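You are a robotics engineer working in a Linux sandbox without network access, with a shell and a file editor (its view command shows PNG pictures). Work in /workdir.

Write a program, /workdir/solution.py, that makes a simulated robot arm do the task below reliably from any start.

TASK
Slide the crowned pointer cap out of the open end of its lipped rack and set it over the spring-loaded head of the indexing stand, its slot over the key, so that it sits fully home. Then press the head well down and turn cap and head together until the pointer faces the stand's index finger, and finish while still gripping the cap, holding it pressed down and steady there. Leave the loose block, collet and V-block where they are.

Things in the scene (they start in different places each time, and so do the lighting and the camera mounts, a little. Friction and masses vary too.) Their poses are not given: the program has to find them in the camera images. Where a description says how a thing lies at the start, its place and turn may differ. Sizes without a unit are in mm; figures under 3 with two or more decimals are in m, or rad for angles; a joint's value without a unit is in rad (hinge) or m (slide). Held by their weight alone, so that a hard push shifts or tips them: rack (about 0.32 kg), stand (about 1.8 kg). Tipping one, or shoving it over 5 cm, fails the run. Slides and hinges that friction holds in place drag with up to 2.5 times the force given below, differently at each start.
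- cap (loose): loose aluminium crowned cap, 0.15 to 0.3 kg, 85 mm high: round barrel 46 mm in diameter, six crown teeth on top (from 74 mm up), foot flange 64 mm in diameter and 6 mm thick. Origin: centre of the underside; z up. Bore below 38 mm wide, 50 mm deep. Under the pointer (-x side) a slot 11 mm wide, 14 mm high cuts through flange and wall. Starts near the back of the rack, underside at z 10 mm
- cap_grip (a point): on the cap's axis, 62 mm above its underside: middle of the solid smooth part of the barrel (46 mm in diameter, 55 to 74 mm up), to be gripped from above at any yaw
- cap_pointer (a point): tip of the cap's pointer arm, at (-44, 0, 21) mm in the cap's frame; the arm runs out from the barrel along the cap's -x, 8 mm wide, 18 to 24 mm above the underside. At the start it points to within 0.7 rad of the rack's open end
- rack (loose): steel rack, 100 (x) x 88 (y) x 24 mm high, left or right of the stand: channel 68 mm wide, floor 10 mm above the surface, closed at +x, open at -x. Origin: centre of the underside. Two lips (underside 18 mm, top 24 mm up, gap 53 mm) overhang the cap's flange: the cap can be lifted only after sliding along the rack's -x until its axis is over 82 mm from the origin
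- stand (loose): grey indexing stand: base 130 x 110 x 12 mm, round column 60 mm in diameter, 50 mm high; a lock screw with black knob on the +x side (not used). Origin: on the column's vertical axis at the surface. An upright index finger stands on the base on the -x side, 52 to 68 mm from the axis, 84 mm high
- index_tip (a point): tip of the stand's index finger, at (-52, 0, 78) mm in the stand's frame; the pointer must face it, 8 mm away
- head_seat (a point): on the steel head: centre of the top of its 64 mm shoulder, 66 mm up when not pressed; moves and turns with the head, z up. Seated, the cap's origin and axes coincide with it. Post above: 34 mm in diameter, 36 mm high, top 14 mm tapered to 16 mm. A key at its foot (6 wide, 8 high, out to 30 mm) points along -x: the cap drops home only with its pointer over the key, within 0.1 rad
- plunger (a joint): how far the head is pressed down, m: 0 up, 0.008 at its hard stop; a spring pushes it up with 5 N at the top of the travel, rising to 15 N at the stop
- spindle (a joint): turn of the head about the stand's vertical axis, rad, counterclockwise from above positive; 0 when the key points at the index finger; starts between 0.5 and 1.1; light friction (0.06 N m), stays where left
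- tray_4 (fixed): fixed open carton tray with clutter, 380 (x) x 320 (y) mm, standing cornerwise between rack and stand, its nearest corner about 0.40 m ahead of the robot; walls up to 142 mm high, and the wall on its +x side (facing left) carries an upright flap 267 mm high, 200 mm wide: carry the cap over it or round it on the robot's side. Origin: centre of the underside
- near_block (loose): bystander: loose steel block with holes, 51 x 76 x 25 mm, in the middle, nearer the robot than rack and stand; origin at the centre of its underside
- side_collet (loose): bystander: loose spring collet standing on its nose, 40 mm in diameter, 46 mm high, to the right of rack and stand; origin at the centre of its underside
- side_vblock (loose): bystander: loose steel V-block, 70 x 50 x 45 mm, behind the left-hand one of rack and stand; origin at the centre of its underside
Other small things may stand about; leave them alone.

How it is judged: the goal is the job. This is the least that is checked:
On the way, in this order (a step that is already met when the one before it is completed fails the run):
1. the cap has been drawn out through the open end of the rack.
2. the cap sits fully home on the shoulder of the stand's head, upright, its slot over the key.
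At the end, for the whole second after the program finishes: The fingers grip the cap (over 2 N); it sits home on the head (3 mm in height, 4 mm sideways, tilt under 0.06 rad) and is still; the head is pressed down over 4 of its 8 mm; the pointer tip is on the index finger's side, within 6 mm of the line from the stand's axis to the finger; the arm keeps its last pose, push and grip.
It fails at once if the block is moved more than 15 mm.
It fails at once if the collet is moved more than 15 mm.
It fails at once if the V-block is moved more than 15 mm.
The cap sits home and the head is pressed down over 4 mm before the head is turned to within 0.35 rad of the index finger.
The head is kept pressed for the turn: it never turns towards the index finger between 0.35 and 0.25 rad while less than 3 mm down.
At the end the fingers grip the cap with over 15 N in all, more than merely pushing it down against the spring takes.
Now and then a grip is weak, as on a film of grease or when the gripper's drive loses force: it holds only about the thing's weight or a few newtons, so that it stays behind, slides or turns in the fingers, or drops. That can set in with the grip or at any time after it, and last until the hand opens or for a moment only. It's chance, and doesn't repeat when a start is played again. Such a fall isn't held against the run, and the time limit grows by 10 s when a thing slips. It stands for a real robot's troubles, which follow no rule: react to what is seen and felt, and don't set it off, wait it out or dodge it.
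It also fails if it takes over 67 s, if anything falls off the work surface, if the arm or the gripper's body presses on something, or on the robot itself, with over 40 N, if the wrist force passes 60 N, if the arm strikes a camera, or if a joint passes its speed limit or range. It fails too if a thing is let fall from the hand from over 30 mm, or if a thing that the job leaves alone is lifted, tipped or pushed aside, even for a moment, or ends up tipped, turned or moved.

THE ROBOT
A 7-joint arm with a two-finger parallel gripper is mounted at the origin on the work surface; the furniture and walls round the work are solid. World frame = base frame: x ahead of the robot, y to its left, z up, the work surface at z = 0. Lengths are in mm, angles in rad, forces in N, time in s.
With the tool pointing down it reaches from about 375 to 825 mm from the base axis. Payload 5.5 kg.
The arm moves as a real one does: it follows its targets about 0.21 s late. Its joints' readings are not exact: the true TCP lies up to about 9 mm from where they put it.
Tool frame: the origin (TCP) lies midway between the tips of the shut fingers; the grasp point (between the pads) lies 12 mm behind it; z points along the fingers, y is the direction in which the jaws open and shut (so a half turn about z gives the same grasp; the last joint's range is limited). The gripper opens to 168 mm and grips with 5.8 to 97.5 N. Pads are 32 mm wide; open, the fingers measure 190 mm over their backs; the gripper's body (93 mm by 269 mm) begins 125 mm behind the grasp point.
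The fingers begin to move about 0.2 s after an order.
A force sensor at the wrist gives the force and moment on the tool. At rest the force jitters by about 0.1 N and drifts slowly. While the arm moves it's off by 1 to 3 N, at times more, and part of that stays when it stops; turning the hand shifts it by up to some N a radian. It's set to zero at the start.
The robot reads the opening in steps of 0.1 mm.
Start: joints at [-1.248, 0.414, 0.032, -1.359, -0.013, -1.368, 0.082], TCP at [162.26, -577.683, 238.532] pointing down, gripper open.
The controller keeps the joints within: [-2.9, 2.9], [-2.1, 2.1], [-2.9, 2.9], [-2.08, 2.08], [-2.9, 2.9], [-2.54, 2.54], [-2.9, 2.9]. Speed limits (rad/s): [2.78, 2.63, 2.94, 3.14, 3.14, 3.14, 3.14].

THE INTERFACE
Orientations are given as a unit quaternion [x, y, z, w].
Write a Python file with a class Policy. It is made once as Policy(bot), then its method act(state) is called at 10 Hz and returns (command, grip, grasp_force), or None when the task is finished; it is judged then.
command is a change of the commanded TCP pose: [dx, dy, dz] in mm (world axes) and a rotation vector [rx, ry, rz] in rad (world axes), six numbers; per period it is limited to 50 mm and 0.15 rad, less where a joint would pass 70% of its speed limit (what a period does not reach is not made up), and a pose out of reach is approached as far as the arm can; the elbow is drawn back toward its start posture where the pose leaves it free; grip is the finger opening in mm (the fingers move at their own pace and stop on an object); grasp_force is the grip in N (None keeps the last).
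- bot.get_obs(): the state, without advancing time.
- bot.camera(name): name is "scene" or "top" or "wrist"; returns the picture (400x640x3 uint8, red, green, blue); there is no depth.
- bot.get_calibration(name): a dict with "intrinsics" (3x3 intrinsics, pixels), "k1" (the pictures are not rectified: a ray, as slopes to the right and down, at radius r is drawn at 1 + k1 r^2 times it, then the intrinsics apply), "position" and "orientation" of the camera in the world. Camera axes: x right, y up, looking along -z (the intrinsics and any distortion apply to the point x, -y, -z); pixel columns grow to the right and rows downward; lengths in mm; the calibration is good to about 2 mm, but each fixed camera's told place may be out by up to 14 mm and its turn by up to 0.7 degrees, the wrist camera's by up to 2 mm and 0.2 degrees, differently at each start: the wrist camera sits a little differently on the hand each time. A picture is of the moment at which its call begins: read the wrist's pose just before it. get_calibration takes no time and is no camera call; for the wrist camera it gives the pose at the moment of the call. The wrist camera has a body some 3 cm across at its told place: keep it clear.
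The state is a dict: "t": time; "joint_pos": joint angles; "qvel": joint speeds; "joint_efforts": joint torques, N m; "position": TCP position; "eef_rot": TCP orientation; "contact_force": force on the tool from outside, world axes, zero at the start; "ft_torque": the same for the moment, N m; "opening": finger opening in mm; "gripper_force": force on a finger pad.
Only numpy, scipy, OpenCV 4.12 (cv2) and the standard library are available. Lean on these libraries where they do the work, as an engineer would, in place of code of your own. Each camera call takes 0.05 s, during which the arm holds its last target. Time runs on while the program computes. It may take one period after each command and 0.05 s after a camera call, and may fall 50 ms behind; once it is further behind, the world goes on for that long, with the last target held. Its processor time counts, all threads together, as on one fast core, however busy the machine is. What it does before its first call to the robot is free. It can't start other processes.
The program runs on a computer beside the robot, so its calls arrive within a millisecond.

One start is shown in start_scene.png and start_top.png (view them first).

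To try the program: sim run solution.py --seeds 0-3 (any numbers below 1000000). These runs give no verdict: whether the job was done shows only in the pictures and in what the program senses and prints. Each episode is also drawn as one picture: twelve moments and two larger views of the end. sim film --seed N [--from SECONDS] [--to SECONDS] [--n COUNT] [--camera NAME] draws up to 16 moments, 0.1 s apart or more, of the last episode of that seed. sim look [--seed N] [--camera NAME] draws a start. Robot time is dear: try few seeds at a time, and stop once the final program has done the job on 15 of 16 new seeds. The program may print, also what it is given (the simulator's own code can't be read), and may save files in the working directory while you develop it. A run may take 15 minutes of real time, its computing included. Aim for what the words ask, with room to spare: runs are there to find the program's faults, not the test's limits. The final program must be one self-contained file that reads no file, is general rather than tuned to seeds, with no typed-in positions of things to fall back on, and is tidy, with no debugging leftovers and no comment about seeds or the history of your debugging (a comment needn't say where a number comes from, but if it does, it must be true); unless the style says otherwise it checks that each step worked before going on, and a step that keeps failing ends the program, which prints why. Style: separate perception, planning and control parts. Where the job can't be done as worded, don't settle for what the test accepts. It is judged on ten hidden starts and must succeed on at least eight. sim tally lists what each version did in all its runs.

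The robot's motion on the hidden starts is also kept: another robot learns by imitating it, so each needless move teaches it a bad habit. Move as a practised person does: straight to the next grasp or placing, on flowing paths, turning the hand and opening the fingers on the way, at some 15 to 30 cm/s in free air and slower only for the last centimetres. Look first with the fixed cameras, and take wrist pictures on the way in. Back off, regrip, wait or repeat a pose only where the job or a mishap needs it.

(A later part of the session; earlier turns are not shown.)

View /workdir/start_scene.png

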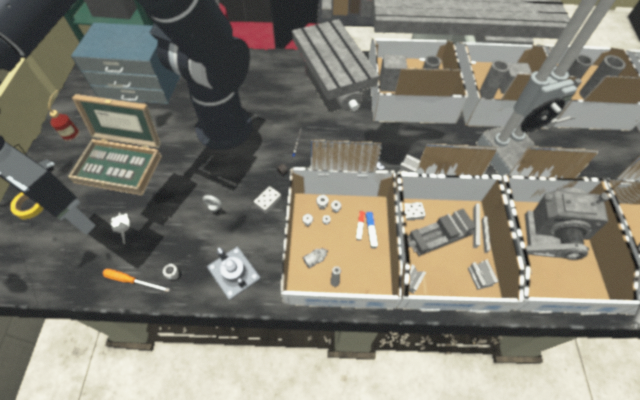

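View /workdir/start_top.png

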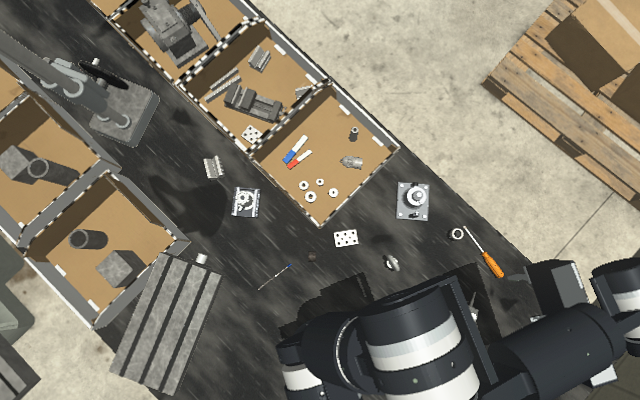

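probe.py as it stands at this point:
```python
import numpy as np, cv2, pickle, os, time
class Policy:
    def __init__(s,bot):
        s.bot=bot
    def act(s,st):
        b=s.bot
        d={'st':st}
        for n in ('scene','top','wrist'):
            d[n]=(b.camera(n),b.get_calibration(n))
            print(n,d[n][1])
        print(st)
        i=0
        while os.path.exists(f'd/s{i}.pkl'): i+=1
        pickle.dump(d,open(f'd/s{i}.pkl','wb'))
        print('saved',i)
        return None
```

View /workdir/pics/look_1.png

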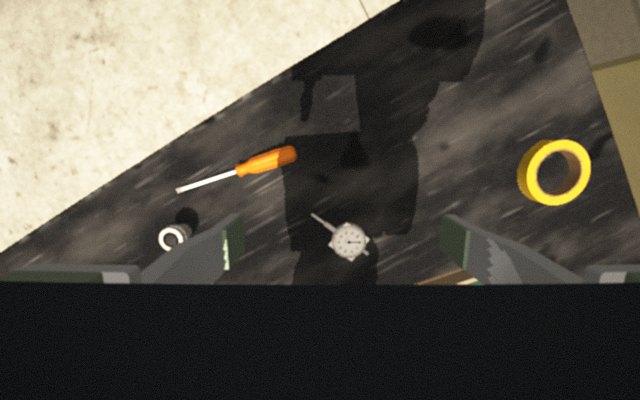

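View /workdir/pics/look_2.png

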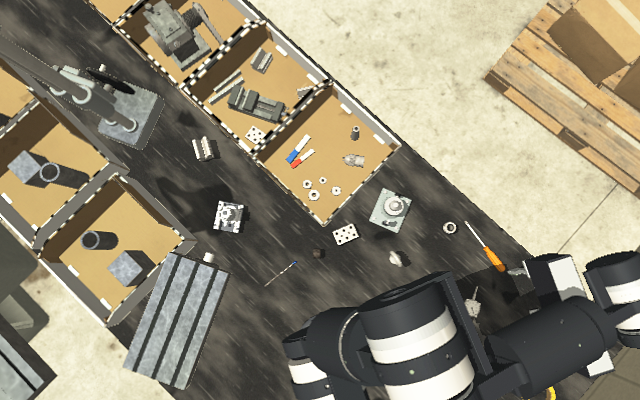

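```bash
cd /workdir; sed -i '/print(n,d/d;/print(st)/d' probe.py; for s in 2 3 4 5 6 7 8 9 10 11; do sim run probe.py --seeds $s | grep saved; done
cat > u.py <<'E'
import numpy as np, cv2, pickle
from scipy.spatial.transform import Rotation as R
def proj(cal,P):
    p=(np.asarray(P,float)-cal['position'])@R.from_quat(cal['orientation']).as_matrix()
    x=p[...,0]/-p[...,2]; y=-p[...,1]/-p[...,2]
    f=1+cal['k1']*(x*x+y*y);K=cal['intrinsics']
    return np.stack([K[0,0]*x*f+K[0,2],K[1,1]*y*f+K[1,2]],-1)
def ortho(img,cal,x0,x1,y0,y1,z,res):
    xs=np.arange(x1,x0,-res);ys=np.arange(y1,y0,-res)
    X,Y=np.meshgrid(xs,ys,indexing='ij')
    uv=proj(cal,np.stack([X,Y,0*X+z],-1)).astype('f4')
    return cv2.remap(img,uv[...,0],uv[...,1],cv2.INTER_CUBIC)
def save(n,im): cv2.imwrite(n,im[...,::-1] if im.ndim==3 else im)
def load(i): return pickle.load(open(f'd/s{i}.pkl','rb'))
E
python3 -c "
from u import *
ims=[ortho(*load(i)['top'],200,700,-550,550,20,1.5) for i in range(12)]
save('a.png',np.vstack([np.hstack(ims[i:i+2]) for i in range(0,12,2)]))
"
```

View /workdir/a.png

```text
    saved 2
    saved 3
    saved 4
    saved 5
    saved 6
    saved 7
    saved 8
    saved 9
    saved 10
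    saved 11
```

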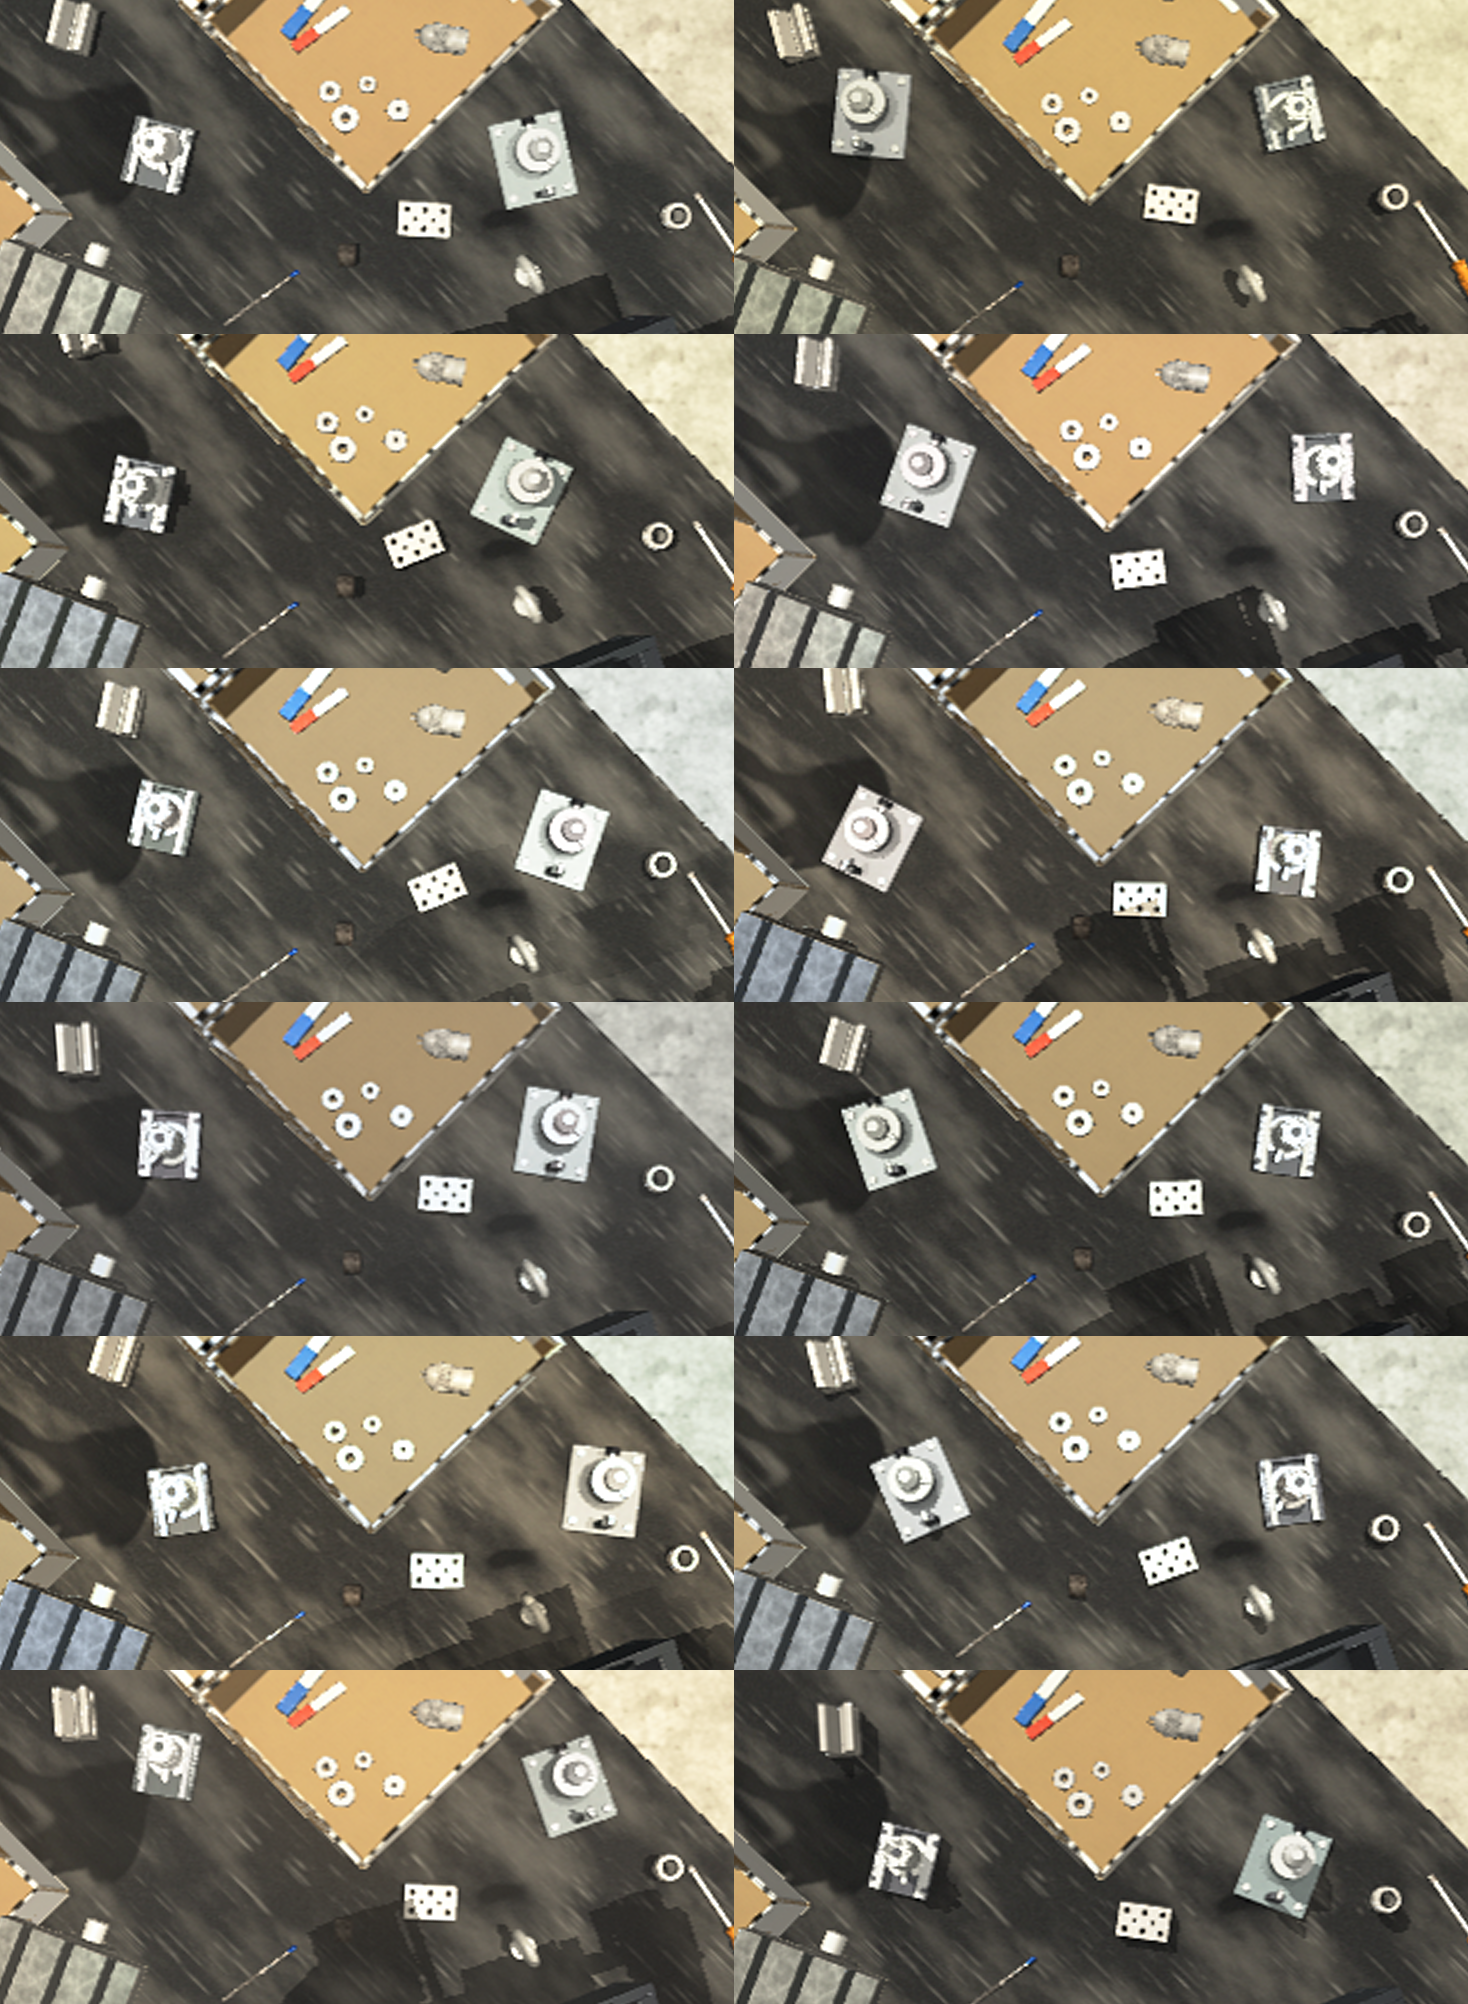

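```bash
cd /workdir; cat > survey.py <<'E'
import numpy as np, cv2, pickle, os, time
from scipy.spatial.transform import Rotation as R
def ori(h): return R.from_euler('z',h)*R.from_euler('x',np.pi)
class Policy:
    def __init__(s,bot):
        s.bot=bot; s.g=s.run(); s.log=[]; s.pics=[]
    def act(s,st):
        s.st=st
        try:
            c=next(s.g); s.log.append((st,c)); return c
        except StopIteration:
            pickle.dump((s.log,s.pics),open('d/survey.pkl','wb')); return None
    def pic(s,n='wrist'):
        st=s.bot.get_obs();c=s.bot.get_calibration(n);s.pics.append((n,st,c,s.bot.camera(n)))
    def go(s,p,h,T,grip=80,every=0):
        p0,h0=s.p.copy(),s.h;n=int(T*10)
        for i in range(1,n+1):
            u=i/n;u=u*u*(3-2*u)
            q=p0+(np.array(p)-p0)*u;g=h0+(h-h0)*u
            if every and i%every==0: s.pic()
            c=np.r_[q-s.p,0,0,g-s.h];s.p,s.h=q,g
            yield c,grip,40
        for i in range(5): yield np.zeros(6),grip,40
        s.pic()
    def run(s):
        s.p=s.st['position'].copy();x=R.from_quat(s.st['eef_rot']).as_matrix()[:,0];s.h=np.arctan2(x[1],x[0]);print(s.h)
        yield from s.go([430,-270,220],-0.6,2,every=4)
        yield from s.go([455,-250,125],-0.6,1)
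        s.pic('scene');s.pic('top')
        yield from s.go([455,-250,135],1.0,1.8)
        yield from s.go([400,-100,250],0,1.5)
        yield from s.go([420,300,220],-0.8,2.5,every=4)
        yield from s.go([470,315,130],-0.8,1)
        s.pic('scene');s.pic('top')
        yield from s.go([470,315,170],0.8,1.8)
        yield from s.go([470,315,130],2.3,1.8)
E
sim run survey.py --seeds 0; python3 -c "
from u import *
np.set_printoptions(precision=3,suppress=True,linewidth=200)
log,pics=pickle.load(open('d/survey.pkl','rb'))
p=log[0][0]['position'].copy()
for st,c in log[:45]:
    print(round(st['t'],3),p,st['position'],st['contact_force'],st['opening']);p+=c[0][:3]
for i,(n,st,c,im) in enumerate(pics):
    Rt=R.from_quat(st['eef_rot'])
    print(i,n,round(st['t'],2),st['position'],st['joint_pos'],st['contact_force'],Rt.inv().apply(c['position']-st['position']),(Rt.inv()*R.from_quat(c['orientation'])).as_rotvec())
w=[p[3] for p in pics if p[0]=='wrist']
while len(w)%3: w.append(w[0]*0)
save('a.png',np.vstack([np.hstack(w[i:i+3]) [:300] for i in range(0,len(w),3)]))
"
```

View /workdir/a.png

```text
seed 0: ran (19.85 s)
  peaks (forces smoothed over 0.04 s; joint_speed as a share of its limit): {'wrist_N': 1.42, 'joint_speed': 0.4}
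  printed:
    -1.2969229401351225
seed 0 drawn, picture: /workdir/pics/film_13_0.png
1 run
0.0 [ 162.224 -577.394  238.006] [ 162.224 -577.394  238.006] [0. 0. 0.] 167.66899999999998
0.1 [ 164.165 -575.166  237.876] [ 162.227 -577.396  238.006] [-0.011 -0.048  0.041] 167.66899999999998
0.2 [ 169.722 -568.787  237.502] [ 162.335 -577.442  238.567] [-0.9   -0.261  0.08 ] 167.66899999999998
0.3 [ 178.491 -558.72   236.912] [ 164.168 -574.714  239.018] [-1.177 -0.769  0.72 ] 154.18699999999998
0.45 [ 190.073 -545.425  236.134] [ 172.432 -564.039  238.072] [-0.361  0.199  0.68 ] 122.408
0.55 [ 204.064 -529.364  235.193] [ 181.038 -555.742  237.639] [-1.186 -0.247 -1.382] 100.58
0.65 [ 220.063 -510.997  234.117] [ 192.105 -543.493  236.524] [-1.704  0.905  0.022] 83.353
0.75 [ 237.67  -490.786  232.933] [ 206.029 -527.716  235.56 ] [-3.606 -1.764  0.913] 80.357
0.9 [ 256.481 -469.192  231.668] [ 228.846 -502.104  234.841] [-1.596 -0.21  -0.43 ] 80.036
1.0 [ 276.096 -446.675  230.349] [ 242.331 -487.208  234.081] [-1.665 -0.514 -0.782] 80.036
1.1 [ 296.112 -423.697  229.003] [ 258.447 -468.281  232.403] [-1.969 -0.545 -0.553] 80.036
1.2 [ 316.128 -400.719  227.657] [ 277.322 -446.685  231.111] [-0.645  1.335 -0.646] 80.036
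1.35 [ 335.743 -378.203  226.338] [ 305.311 -414.802  229.827] [-2.35   2.466 -2.196] 80.036
1.45 [ 354.554 -356.608  225.073] [ 320.316 -397.559  228.917] [-3.067 -2.196 -0.045] 80.036
1.55 [ 372.16  -336.397  223.889] [ 336.931 -378.19   227.485] [-3.32   0.853  0.42 ] 80.036
1.65 [ 388.16  -318.03   222.813] [ 354.869 -357.555  226.255] [-2.515  0.987  1.668] 80.036
1.8 [ 402.151 -301.969  221.873] [ 378.934 -329.613  224.806] [-3.528  1.47  -0.518] 80.036
1.9 [ 413.733 -288.674  221.094] [ 390.453 -316.239  223.998] [-2.937 -0.753 -0.3  ] 80.036
2.0 [ 422.502 -278.607  220.504] [ 401.984 -303.368  223.689] [-3.356 -0.542  0.12 ] 80.036
2.1 [ 428.059 -272.229  220.131] [ 412.594 -290.828  223.478] [-3.533  0.096  1.248] 80.036
2.25 [ 430. -270.  220.] [ 422.322 -276.766  220.946] [-3.343  0.017  0.548] 80.036
2.35 [ 430. -270.  220.] [ 426.386 -271.918  219.875] [-3.844 -0.298 -0.724] 80.036
2.45 [ 430. -270.  220.] [ 429.464 -269.988  220.008] [-3.459  0.34  -0.216] 80.036
2.55 [ 430. -270.  220.] [ 429.543 -270.874  220.342] [-3.994 -0.595 -0.046] 80.036
2.65 [ 430. -270.  220.] [ 429.119 -271.825  220.552] [-3.916 -0.87  -0.15 ] 80.036
2.75 [ 430. -270.  220.] [ 429.511 -271.321  220.554] [-3.881 -0.329 -0.424] 80.036
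2.9 [ 430.7  -269.44  217.34] [ 429.939 -270.755  220.475] [-3.771 -0.884  0.107] 80.036
3.0 [ 432.6  -267.92  210.12] [ 430.384 -270.403  219.631] [-4.733 -1.176  0.374] 80.036
3.1 [ 435.4  -265.68  199.48] [ 433.403 -270.686  217.361] [-3.359 -0.118  1.4  ] 80.036
3.2 [ 438.8  -262.96  186.56] [ 435.784 -269.408  210.456] [-4.299 -1.427  0.799] 80.036
3.3 [ 442.5 -260.   172.5] [ 437.245 -266.38   199.119] [-4.025 -1.25   0.07 ] 80.036
3.4 [ 446.2  -257.04  158.44] [ 439.854 -263.046  186.01 ] [-4.806 -1.33   0.784] 80.036
3.5 [ 449.6  -254.32  145.52] [ 443.211 -259.72   172.286] [-3.25  -0.126 -0.945] 80.036
3.6 [ 452.4  -252.08  134.88] [ 446.596 -256.514  158.772] [-4.662 -0.337 -1.467] 80.036
3.7 [ 454.3  -250.56  127.66] [ 449.634 -253.689  146.497] [-3.894 -1.065 -0.087] 80.036
3.8 [ 455. -250.  125.] [ 452.004 -251.622  136.589] [-3.334 -0.802 -0.062] 80.036
3.9 [ 455. -250.  125.] [ 453.469 -250.618  130.137] [-3.632 -0.714 -1.412] 80.036
4.0 [ 455. -250.  125.] [ 454.286 -250.658  127.299] [-4.432 -0.077 -0.467] 80.036
4.1 [ 455. -250.  125.] [ 454.441 -251.26   126.516] [-3.84  -0.614 -0.132] 80.036
4.2 [ 455. -250.  125.] [ 454.042 -251.221  126.034] [-3.704 -0.733  0.315] 80.036
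4.3 [ 455. -250.  125.] [ 453.511 -250.477  125.354] [-3.721 -0.675  0.131] 80.036
4.55 [ 455.    -250.     125.089] [ 454.031 -250.099  125.054] [-3.636 -0.274 -0.199] 80.036
4.65 [ 455.    -250.     125.343] [ 454.628 -250.16   125.331] [-3.813 -0.604 -0.216] 80.036
4.75 [ 455.    -250.     125.741] [ 454.872 -250.312  125.514] [-4.31  -1.183  0.309] 80.036
4.85 [ 455.    -250.     126.262] [ 454.886 -250.322  125.526] [-4.204 -1.388 -0.376] 80.036
0 wrist 0.3 [ 164.168 -574.714  239.018] [-1.243  0.409  0.032 -1.366 -0.013 -1.367  0.081] [-1.177 -0.769  0.72 ] [  70.065  -15.983 -237.856] [2.117 2.113 0.214]
1 wrist 0.75 [ 206.029 -527.716  235.56 ] [-1.157  0.343  0.046 -1.469 -0.015 -1.331  0.075] [-3.606 -1.764  0.913] [  70.065  -15.983 -237.855] [2.117 2.113 0.214]
2 wrist 1.2 [ 277.322 -446.685  231.111] [-1.001  0.252  0.084 -1.601 -0.021 -1.29   0.084] [-0.645  1.335 -0.646] [  70.065  -15.982 -237.858] [2.117 2.113 0.214]
3 wrist 1.65 [ 354.869 -357.555  226.255] [-0.824  0.197  0.143 -1.682 -0.029 -1.263  0.12 ] [-2.515  0.987  1.668] [  70.065  -15.984 -237.858] [2.117 2.113 0.214]
4 wrist 2.1 [ 412.594 -290.828  223.478] [-0.684  0.191  0.185 -1.697 -0.037 -1.254  0.155] [-3.533  0.096  1.248] [  70.065  -15.983 -237.857] [2.117 2.113 0.214]
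5 wrist 2.75 [ 429.511 -271.321  220.554] [-0.607  0.208  0.156 -1.684 -0.036 -1.253  0.158] [-3.881 -0.329 -0.424] [  70.064  -15.983 -237.858] [2.117 2.113 0.214]
6 wrist 4.3 [ 453.511 -250.477  125.354] [-0.473  0.331  0.065 -1.773 -0.026 -1.04   0.203] [-3.721 -0.675  0.131] [  70.065  -15.981 -237.857] [2.117 2.113 0.214]
7 scene 4.35 [ 453.167 -250.145  124.986] [-0.471  0.332  0.063 -1.773 -0.025 -1.04   0.202] [-3.962 -0.849 -0.463] [ 534.329 -151.762 -960.247] [-1.987  1.791 -0.535]
8 top 4.4 [ 452.993 -249.928  124.738] [-0.469  0.332  0.06  -1.773 -0.024 -1.04   0.201] [-4.548 -0.361 -0.343] [ -239.94   -145.409 -1298.673] [-2.67  -1.412  0.099]
9 wrist 6.75 [ 455.404 -250.697  136.09 ] [-0.545  0.301  0.155 -1.782 -0.053 -1.06  -1.37 ] [-6.031 -8.611 -0.077] [  70.064  -15.982 -237.858] [2.117 2.113 0.214]
10 wrist 8.8 [ 399.716 -100.641  249.876] [-0.138  0.027 -0.005 -1.819  0.    -1.297 -0.143] [-6.087 -3.046 -0.149] [  70.064  -15.983 -237.857] [2.117 2.113 0.214]
11 wrist 9.15 [399.45  -96.937 249.906] [-0.119  0.027 -0.015 -1.819  0.    -1.297 -0.125] [-6.077 -3.673  0.285] [  70.065  -15.983 -237.856] [2.117 2.113 0.214]
12 wrist 9.6 [400.88  -58.914 248.216] [-0.044  0.013  0.003 -1.837  0.    -1.294  0.053] [-4.21  -4.24   2.028] [  70.064  -15.982 -237.857] [2.117 2.113 0.214]
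13 wrist 10.05 [405.423  16.738 242.954] [ 0.082  0.004  0.065 -1.86   0.    -1.279  0.391] [-5.712 -0.5   -0.763] [  70.065  -15.982 -237.857] [2.117 2.113 0.214]
14 wrist 10.5 [407.494 109.828 235.817] [ 0.228  0.028  0.139 -1.853 -0.001 -1.264  0.798] [-4.345 -2.192  1.564] [  70.066  -15.981 -237.858] [2.117 2.113 0.214]
15 wrist 10.95 [412.365 199.859 229.397] [ 0.369  0.096  0.192 -1.795 -0.017 -1.255  1.176] [-2.408 -1.661 -0.132] [  70.065  -15.982 -237.856] [2.117 2.113 0.214]
16 wrist 11.4 [416.608 269.371 224.13 ] [ 0.483  0.172  0.206 -1.719 -0.034 -1.255  1.442] [-2.889 -0.817 -0.872] [  70.065  -15.981 -237.855] [2.117 2.113 0.214]
17 wrist 12.15 [420.887 298.649 220.875] [ 0.568  0.222  0.164 -1.665 -0.04  -1.257  1.541] [-2.475 -0.301 -0.136] [  70.065  -15.981 -237.857] [2.117 2.113 0.214]
18 wrist 13.7 [470.566 314.523 131.511] [ 0.608  0.409  0.079 -1.639 -0.037 -1.093  1.496] [-2.928 -0.209 -0.155] [  70.066  -15.981 -237.854] [2.117 2.113 0.214]
19 scene 13.75 [470.458 314.582 131.309] [ 0.609  0.41   0.077 -1.639 -0.036 -1.093  1.495] [-2.951 -0.069 -0.06 ] [ 889.469  149.299 -951.621] [-1.819  1.999 -0.601]
20 top 13.8 [470.366 314.596 131.107] [ 0.611  0.411  0.075 -1.638 -0.035 -1.093  1.494] [-3.036 -0.425  0.05 ] [  132.887   307.524 -1292.76 ] [-2.795 -1.14   0.077]
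21 wrist 16.15 [470.61  314.879 170.725] [ 0.511  0.35   0.205 -1.62  -0.076 -1.178 -0.066] [-6.456 -7.475 -0.331] [  70.065  -15.982 -237.857] [2.117 2.113 0.214]
22 wrist 18.5 [468.537 313.438 129.757] [ 0.491  0.381  0.232 -1.684 -0.097 -1.092 -1.548] [  0.139 -11.452  -0.069] [  70.066  -15.981 -237.856] [2.117 2.113 0.214]
```

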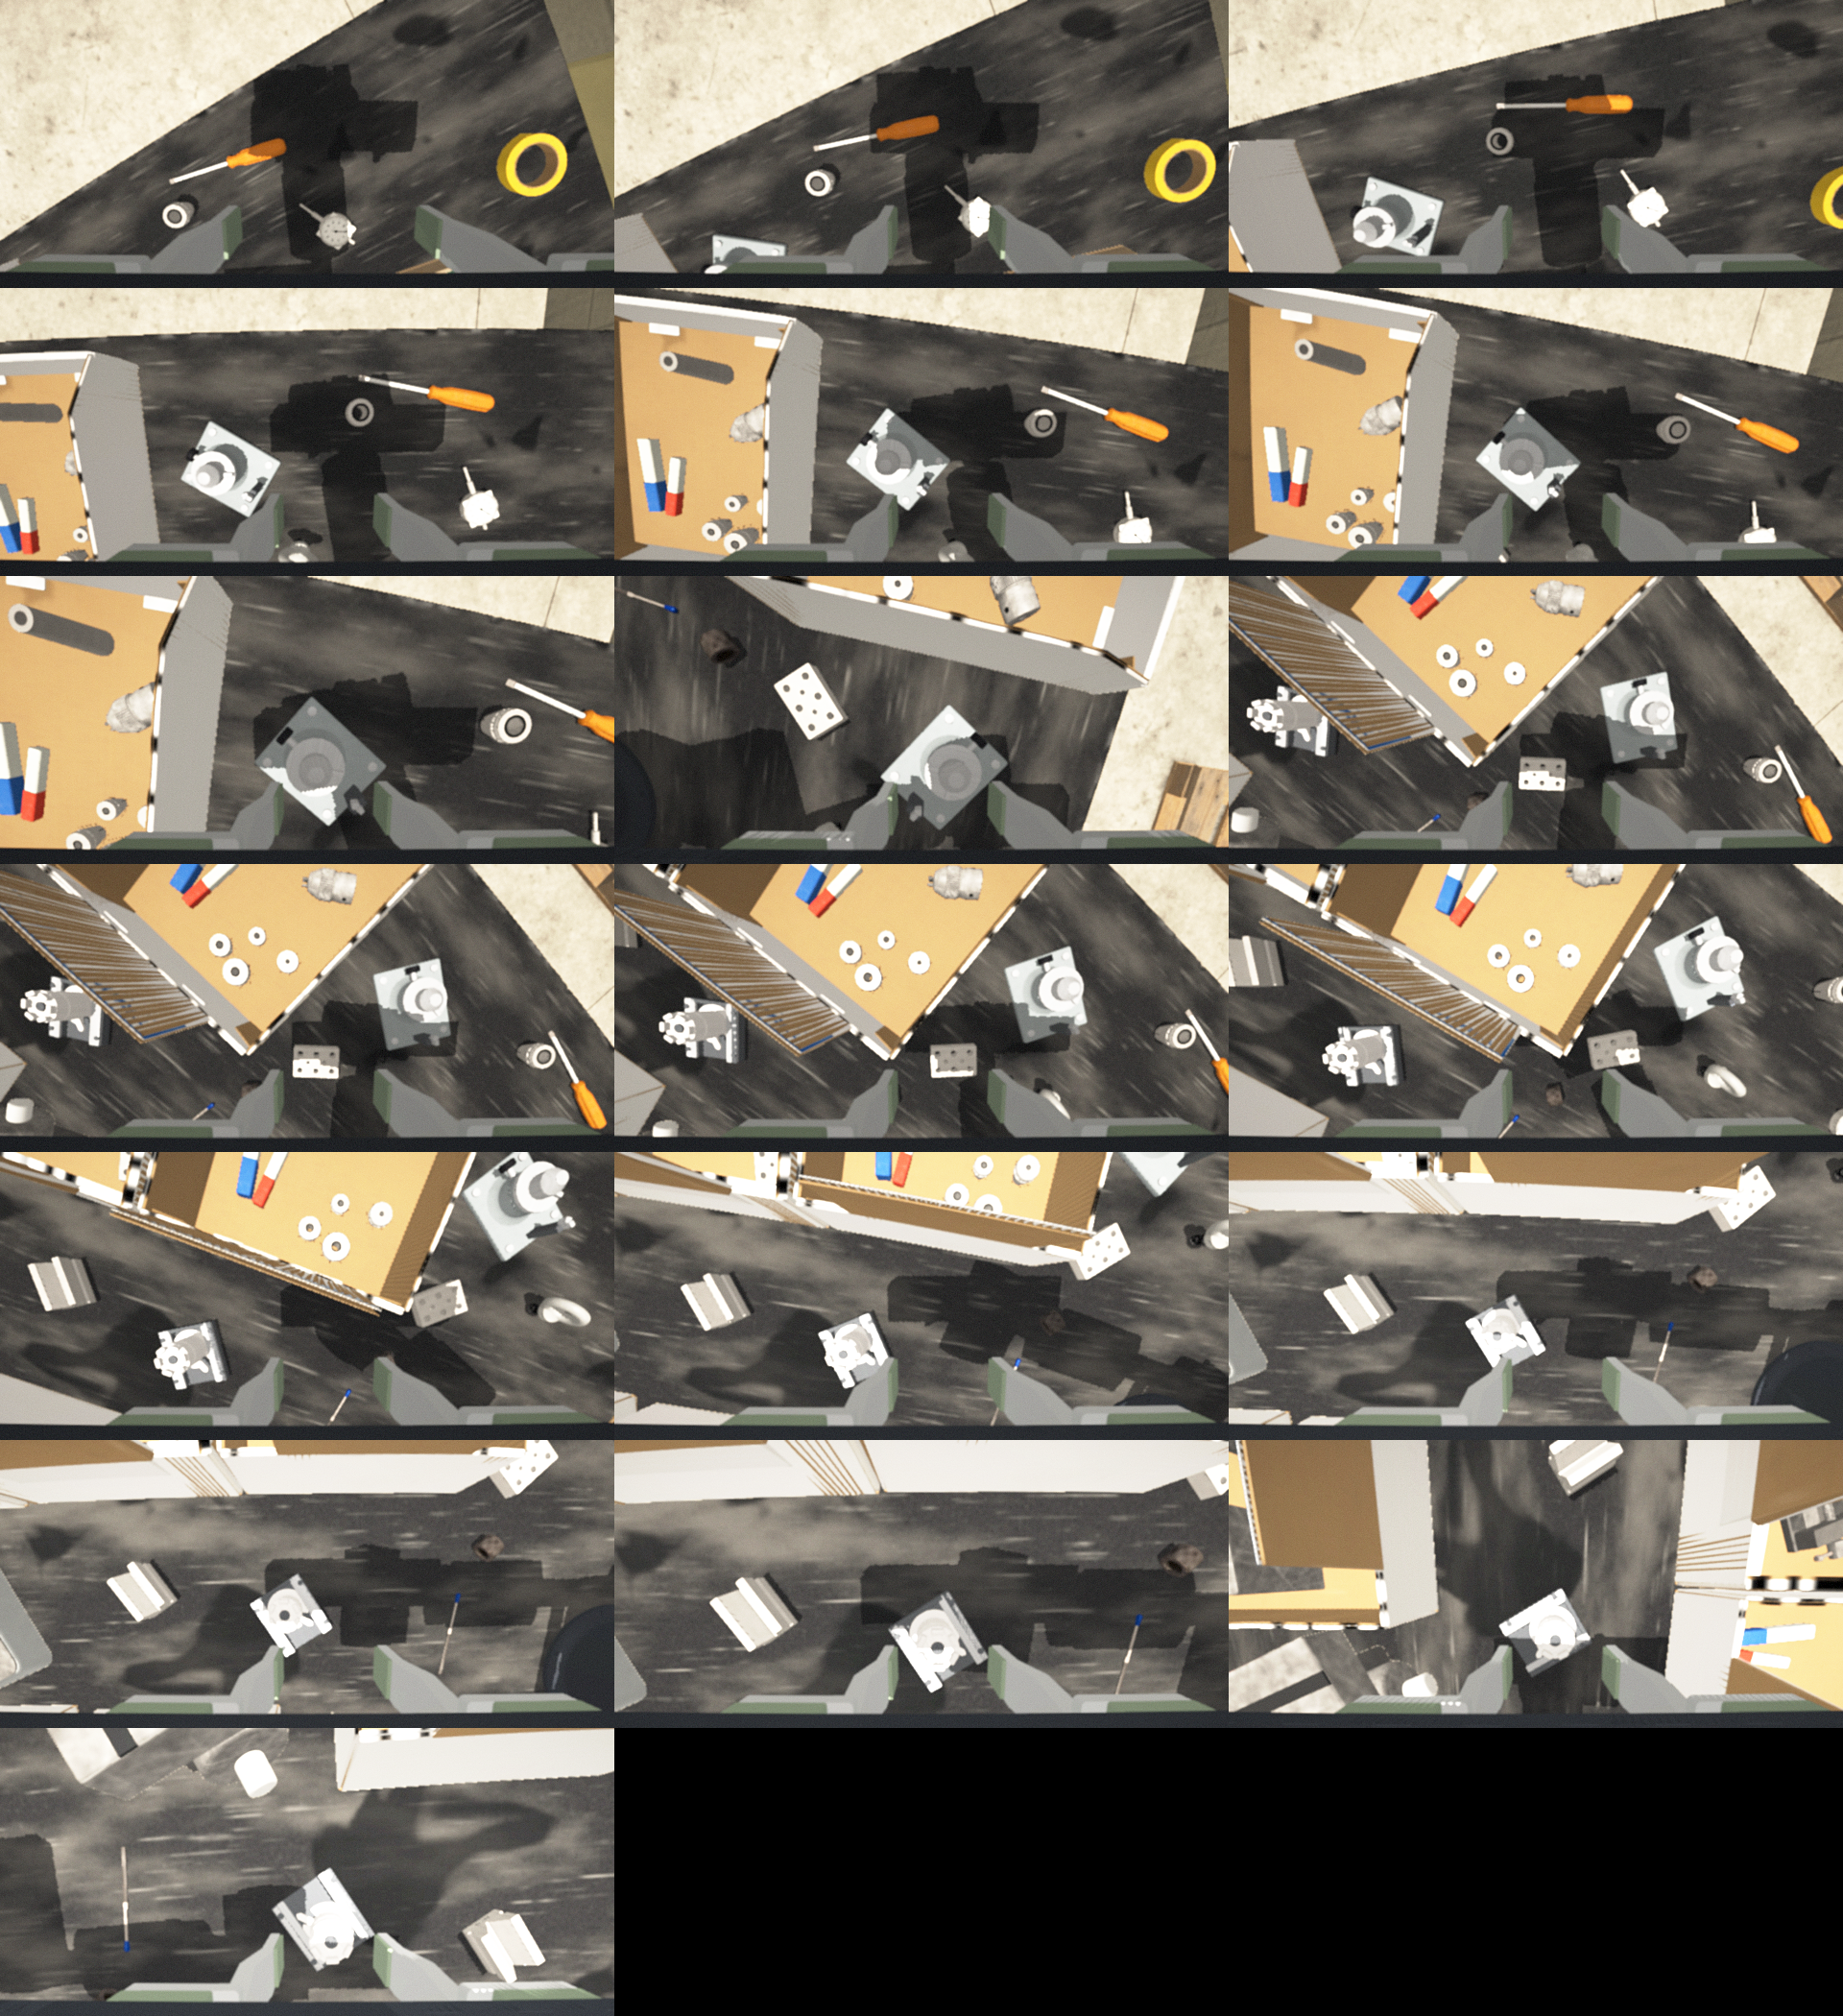

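```bash
cd /workdir; python3 -c "
from u import *
log,pics=pickle.load(open('d/survey.pkl','rb'))
def crop(i,P,r=75):
    n,st,c,im=pics[i];u=proj(c,P);d=np.linalg.norm(c['position']-P);h=r*c['intrinsics'][0,0]/d*1.15
    s=2*h/480
    M=np.array([[s,0,u[0]-h],[0,s,u[1]-h]])
    o=cv2.warpAffine(im,M,(480,480),flags=cv2.INTER_CUBIC|cv2.WARP_INVERSE_MAP);cv2.putText(o,str(i),(5,20),0,.7,(255,0,0),2);return o
w=[crop(i,np.array([460,-252,50.])) for i in (2,3,4,5,6,9,10,12,13,14,7,8)]
save('a.png',np.vstack([np.hstack(w[i:i+4]) for i in range(0,len(w),4)]))
w=[crop(i,np.array([472,315,40.]),65) for i in (10,12,13,14,15,16,17,18,21,22,20,8)]
save('b.png',np.vstack([np.hstack(w[i:i+4]) for i in range(0,len(w),4)]))
"
```

View /workdir/a.png

View /workdir/b.png

View /workdir/pics/film_13_0.png

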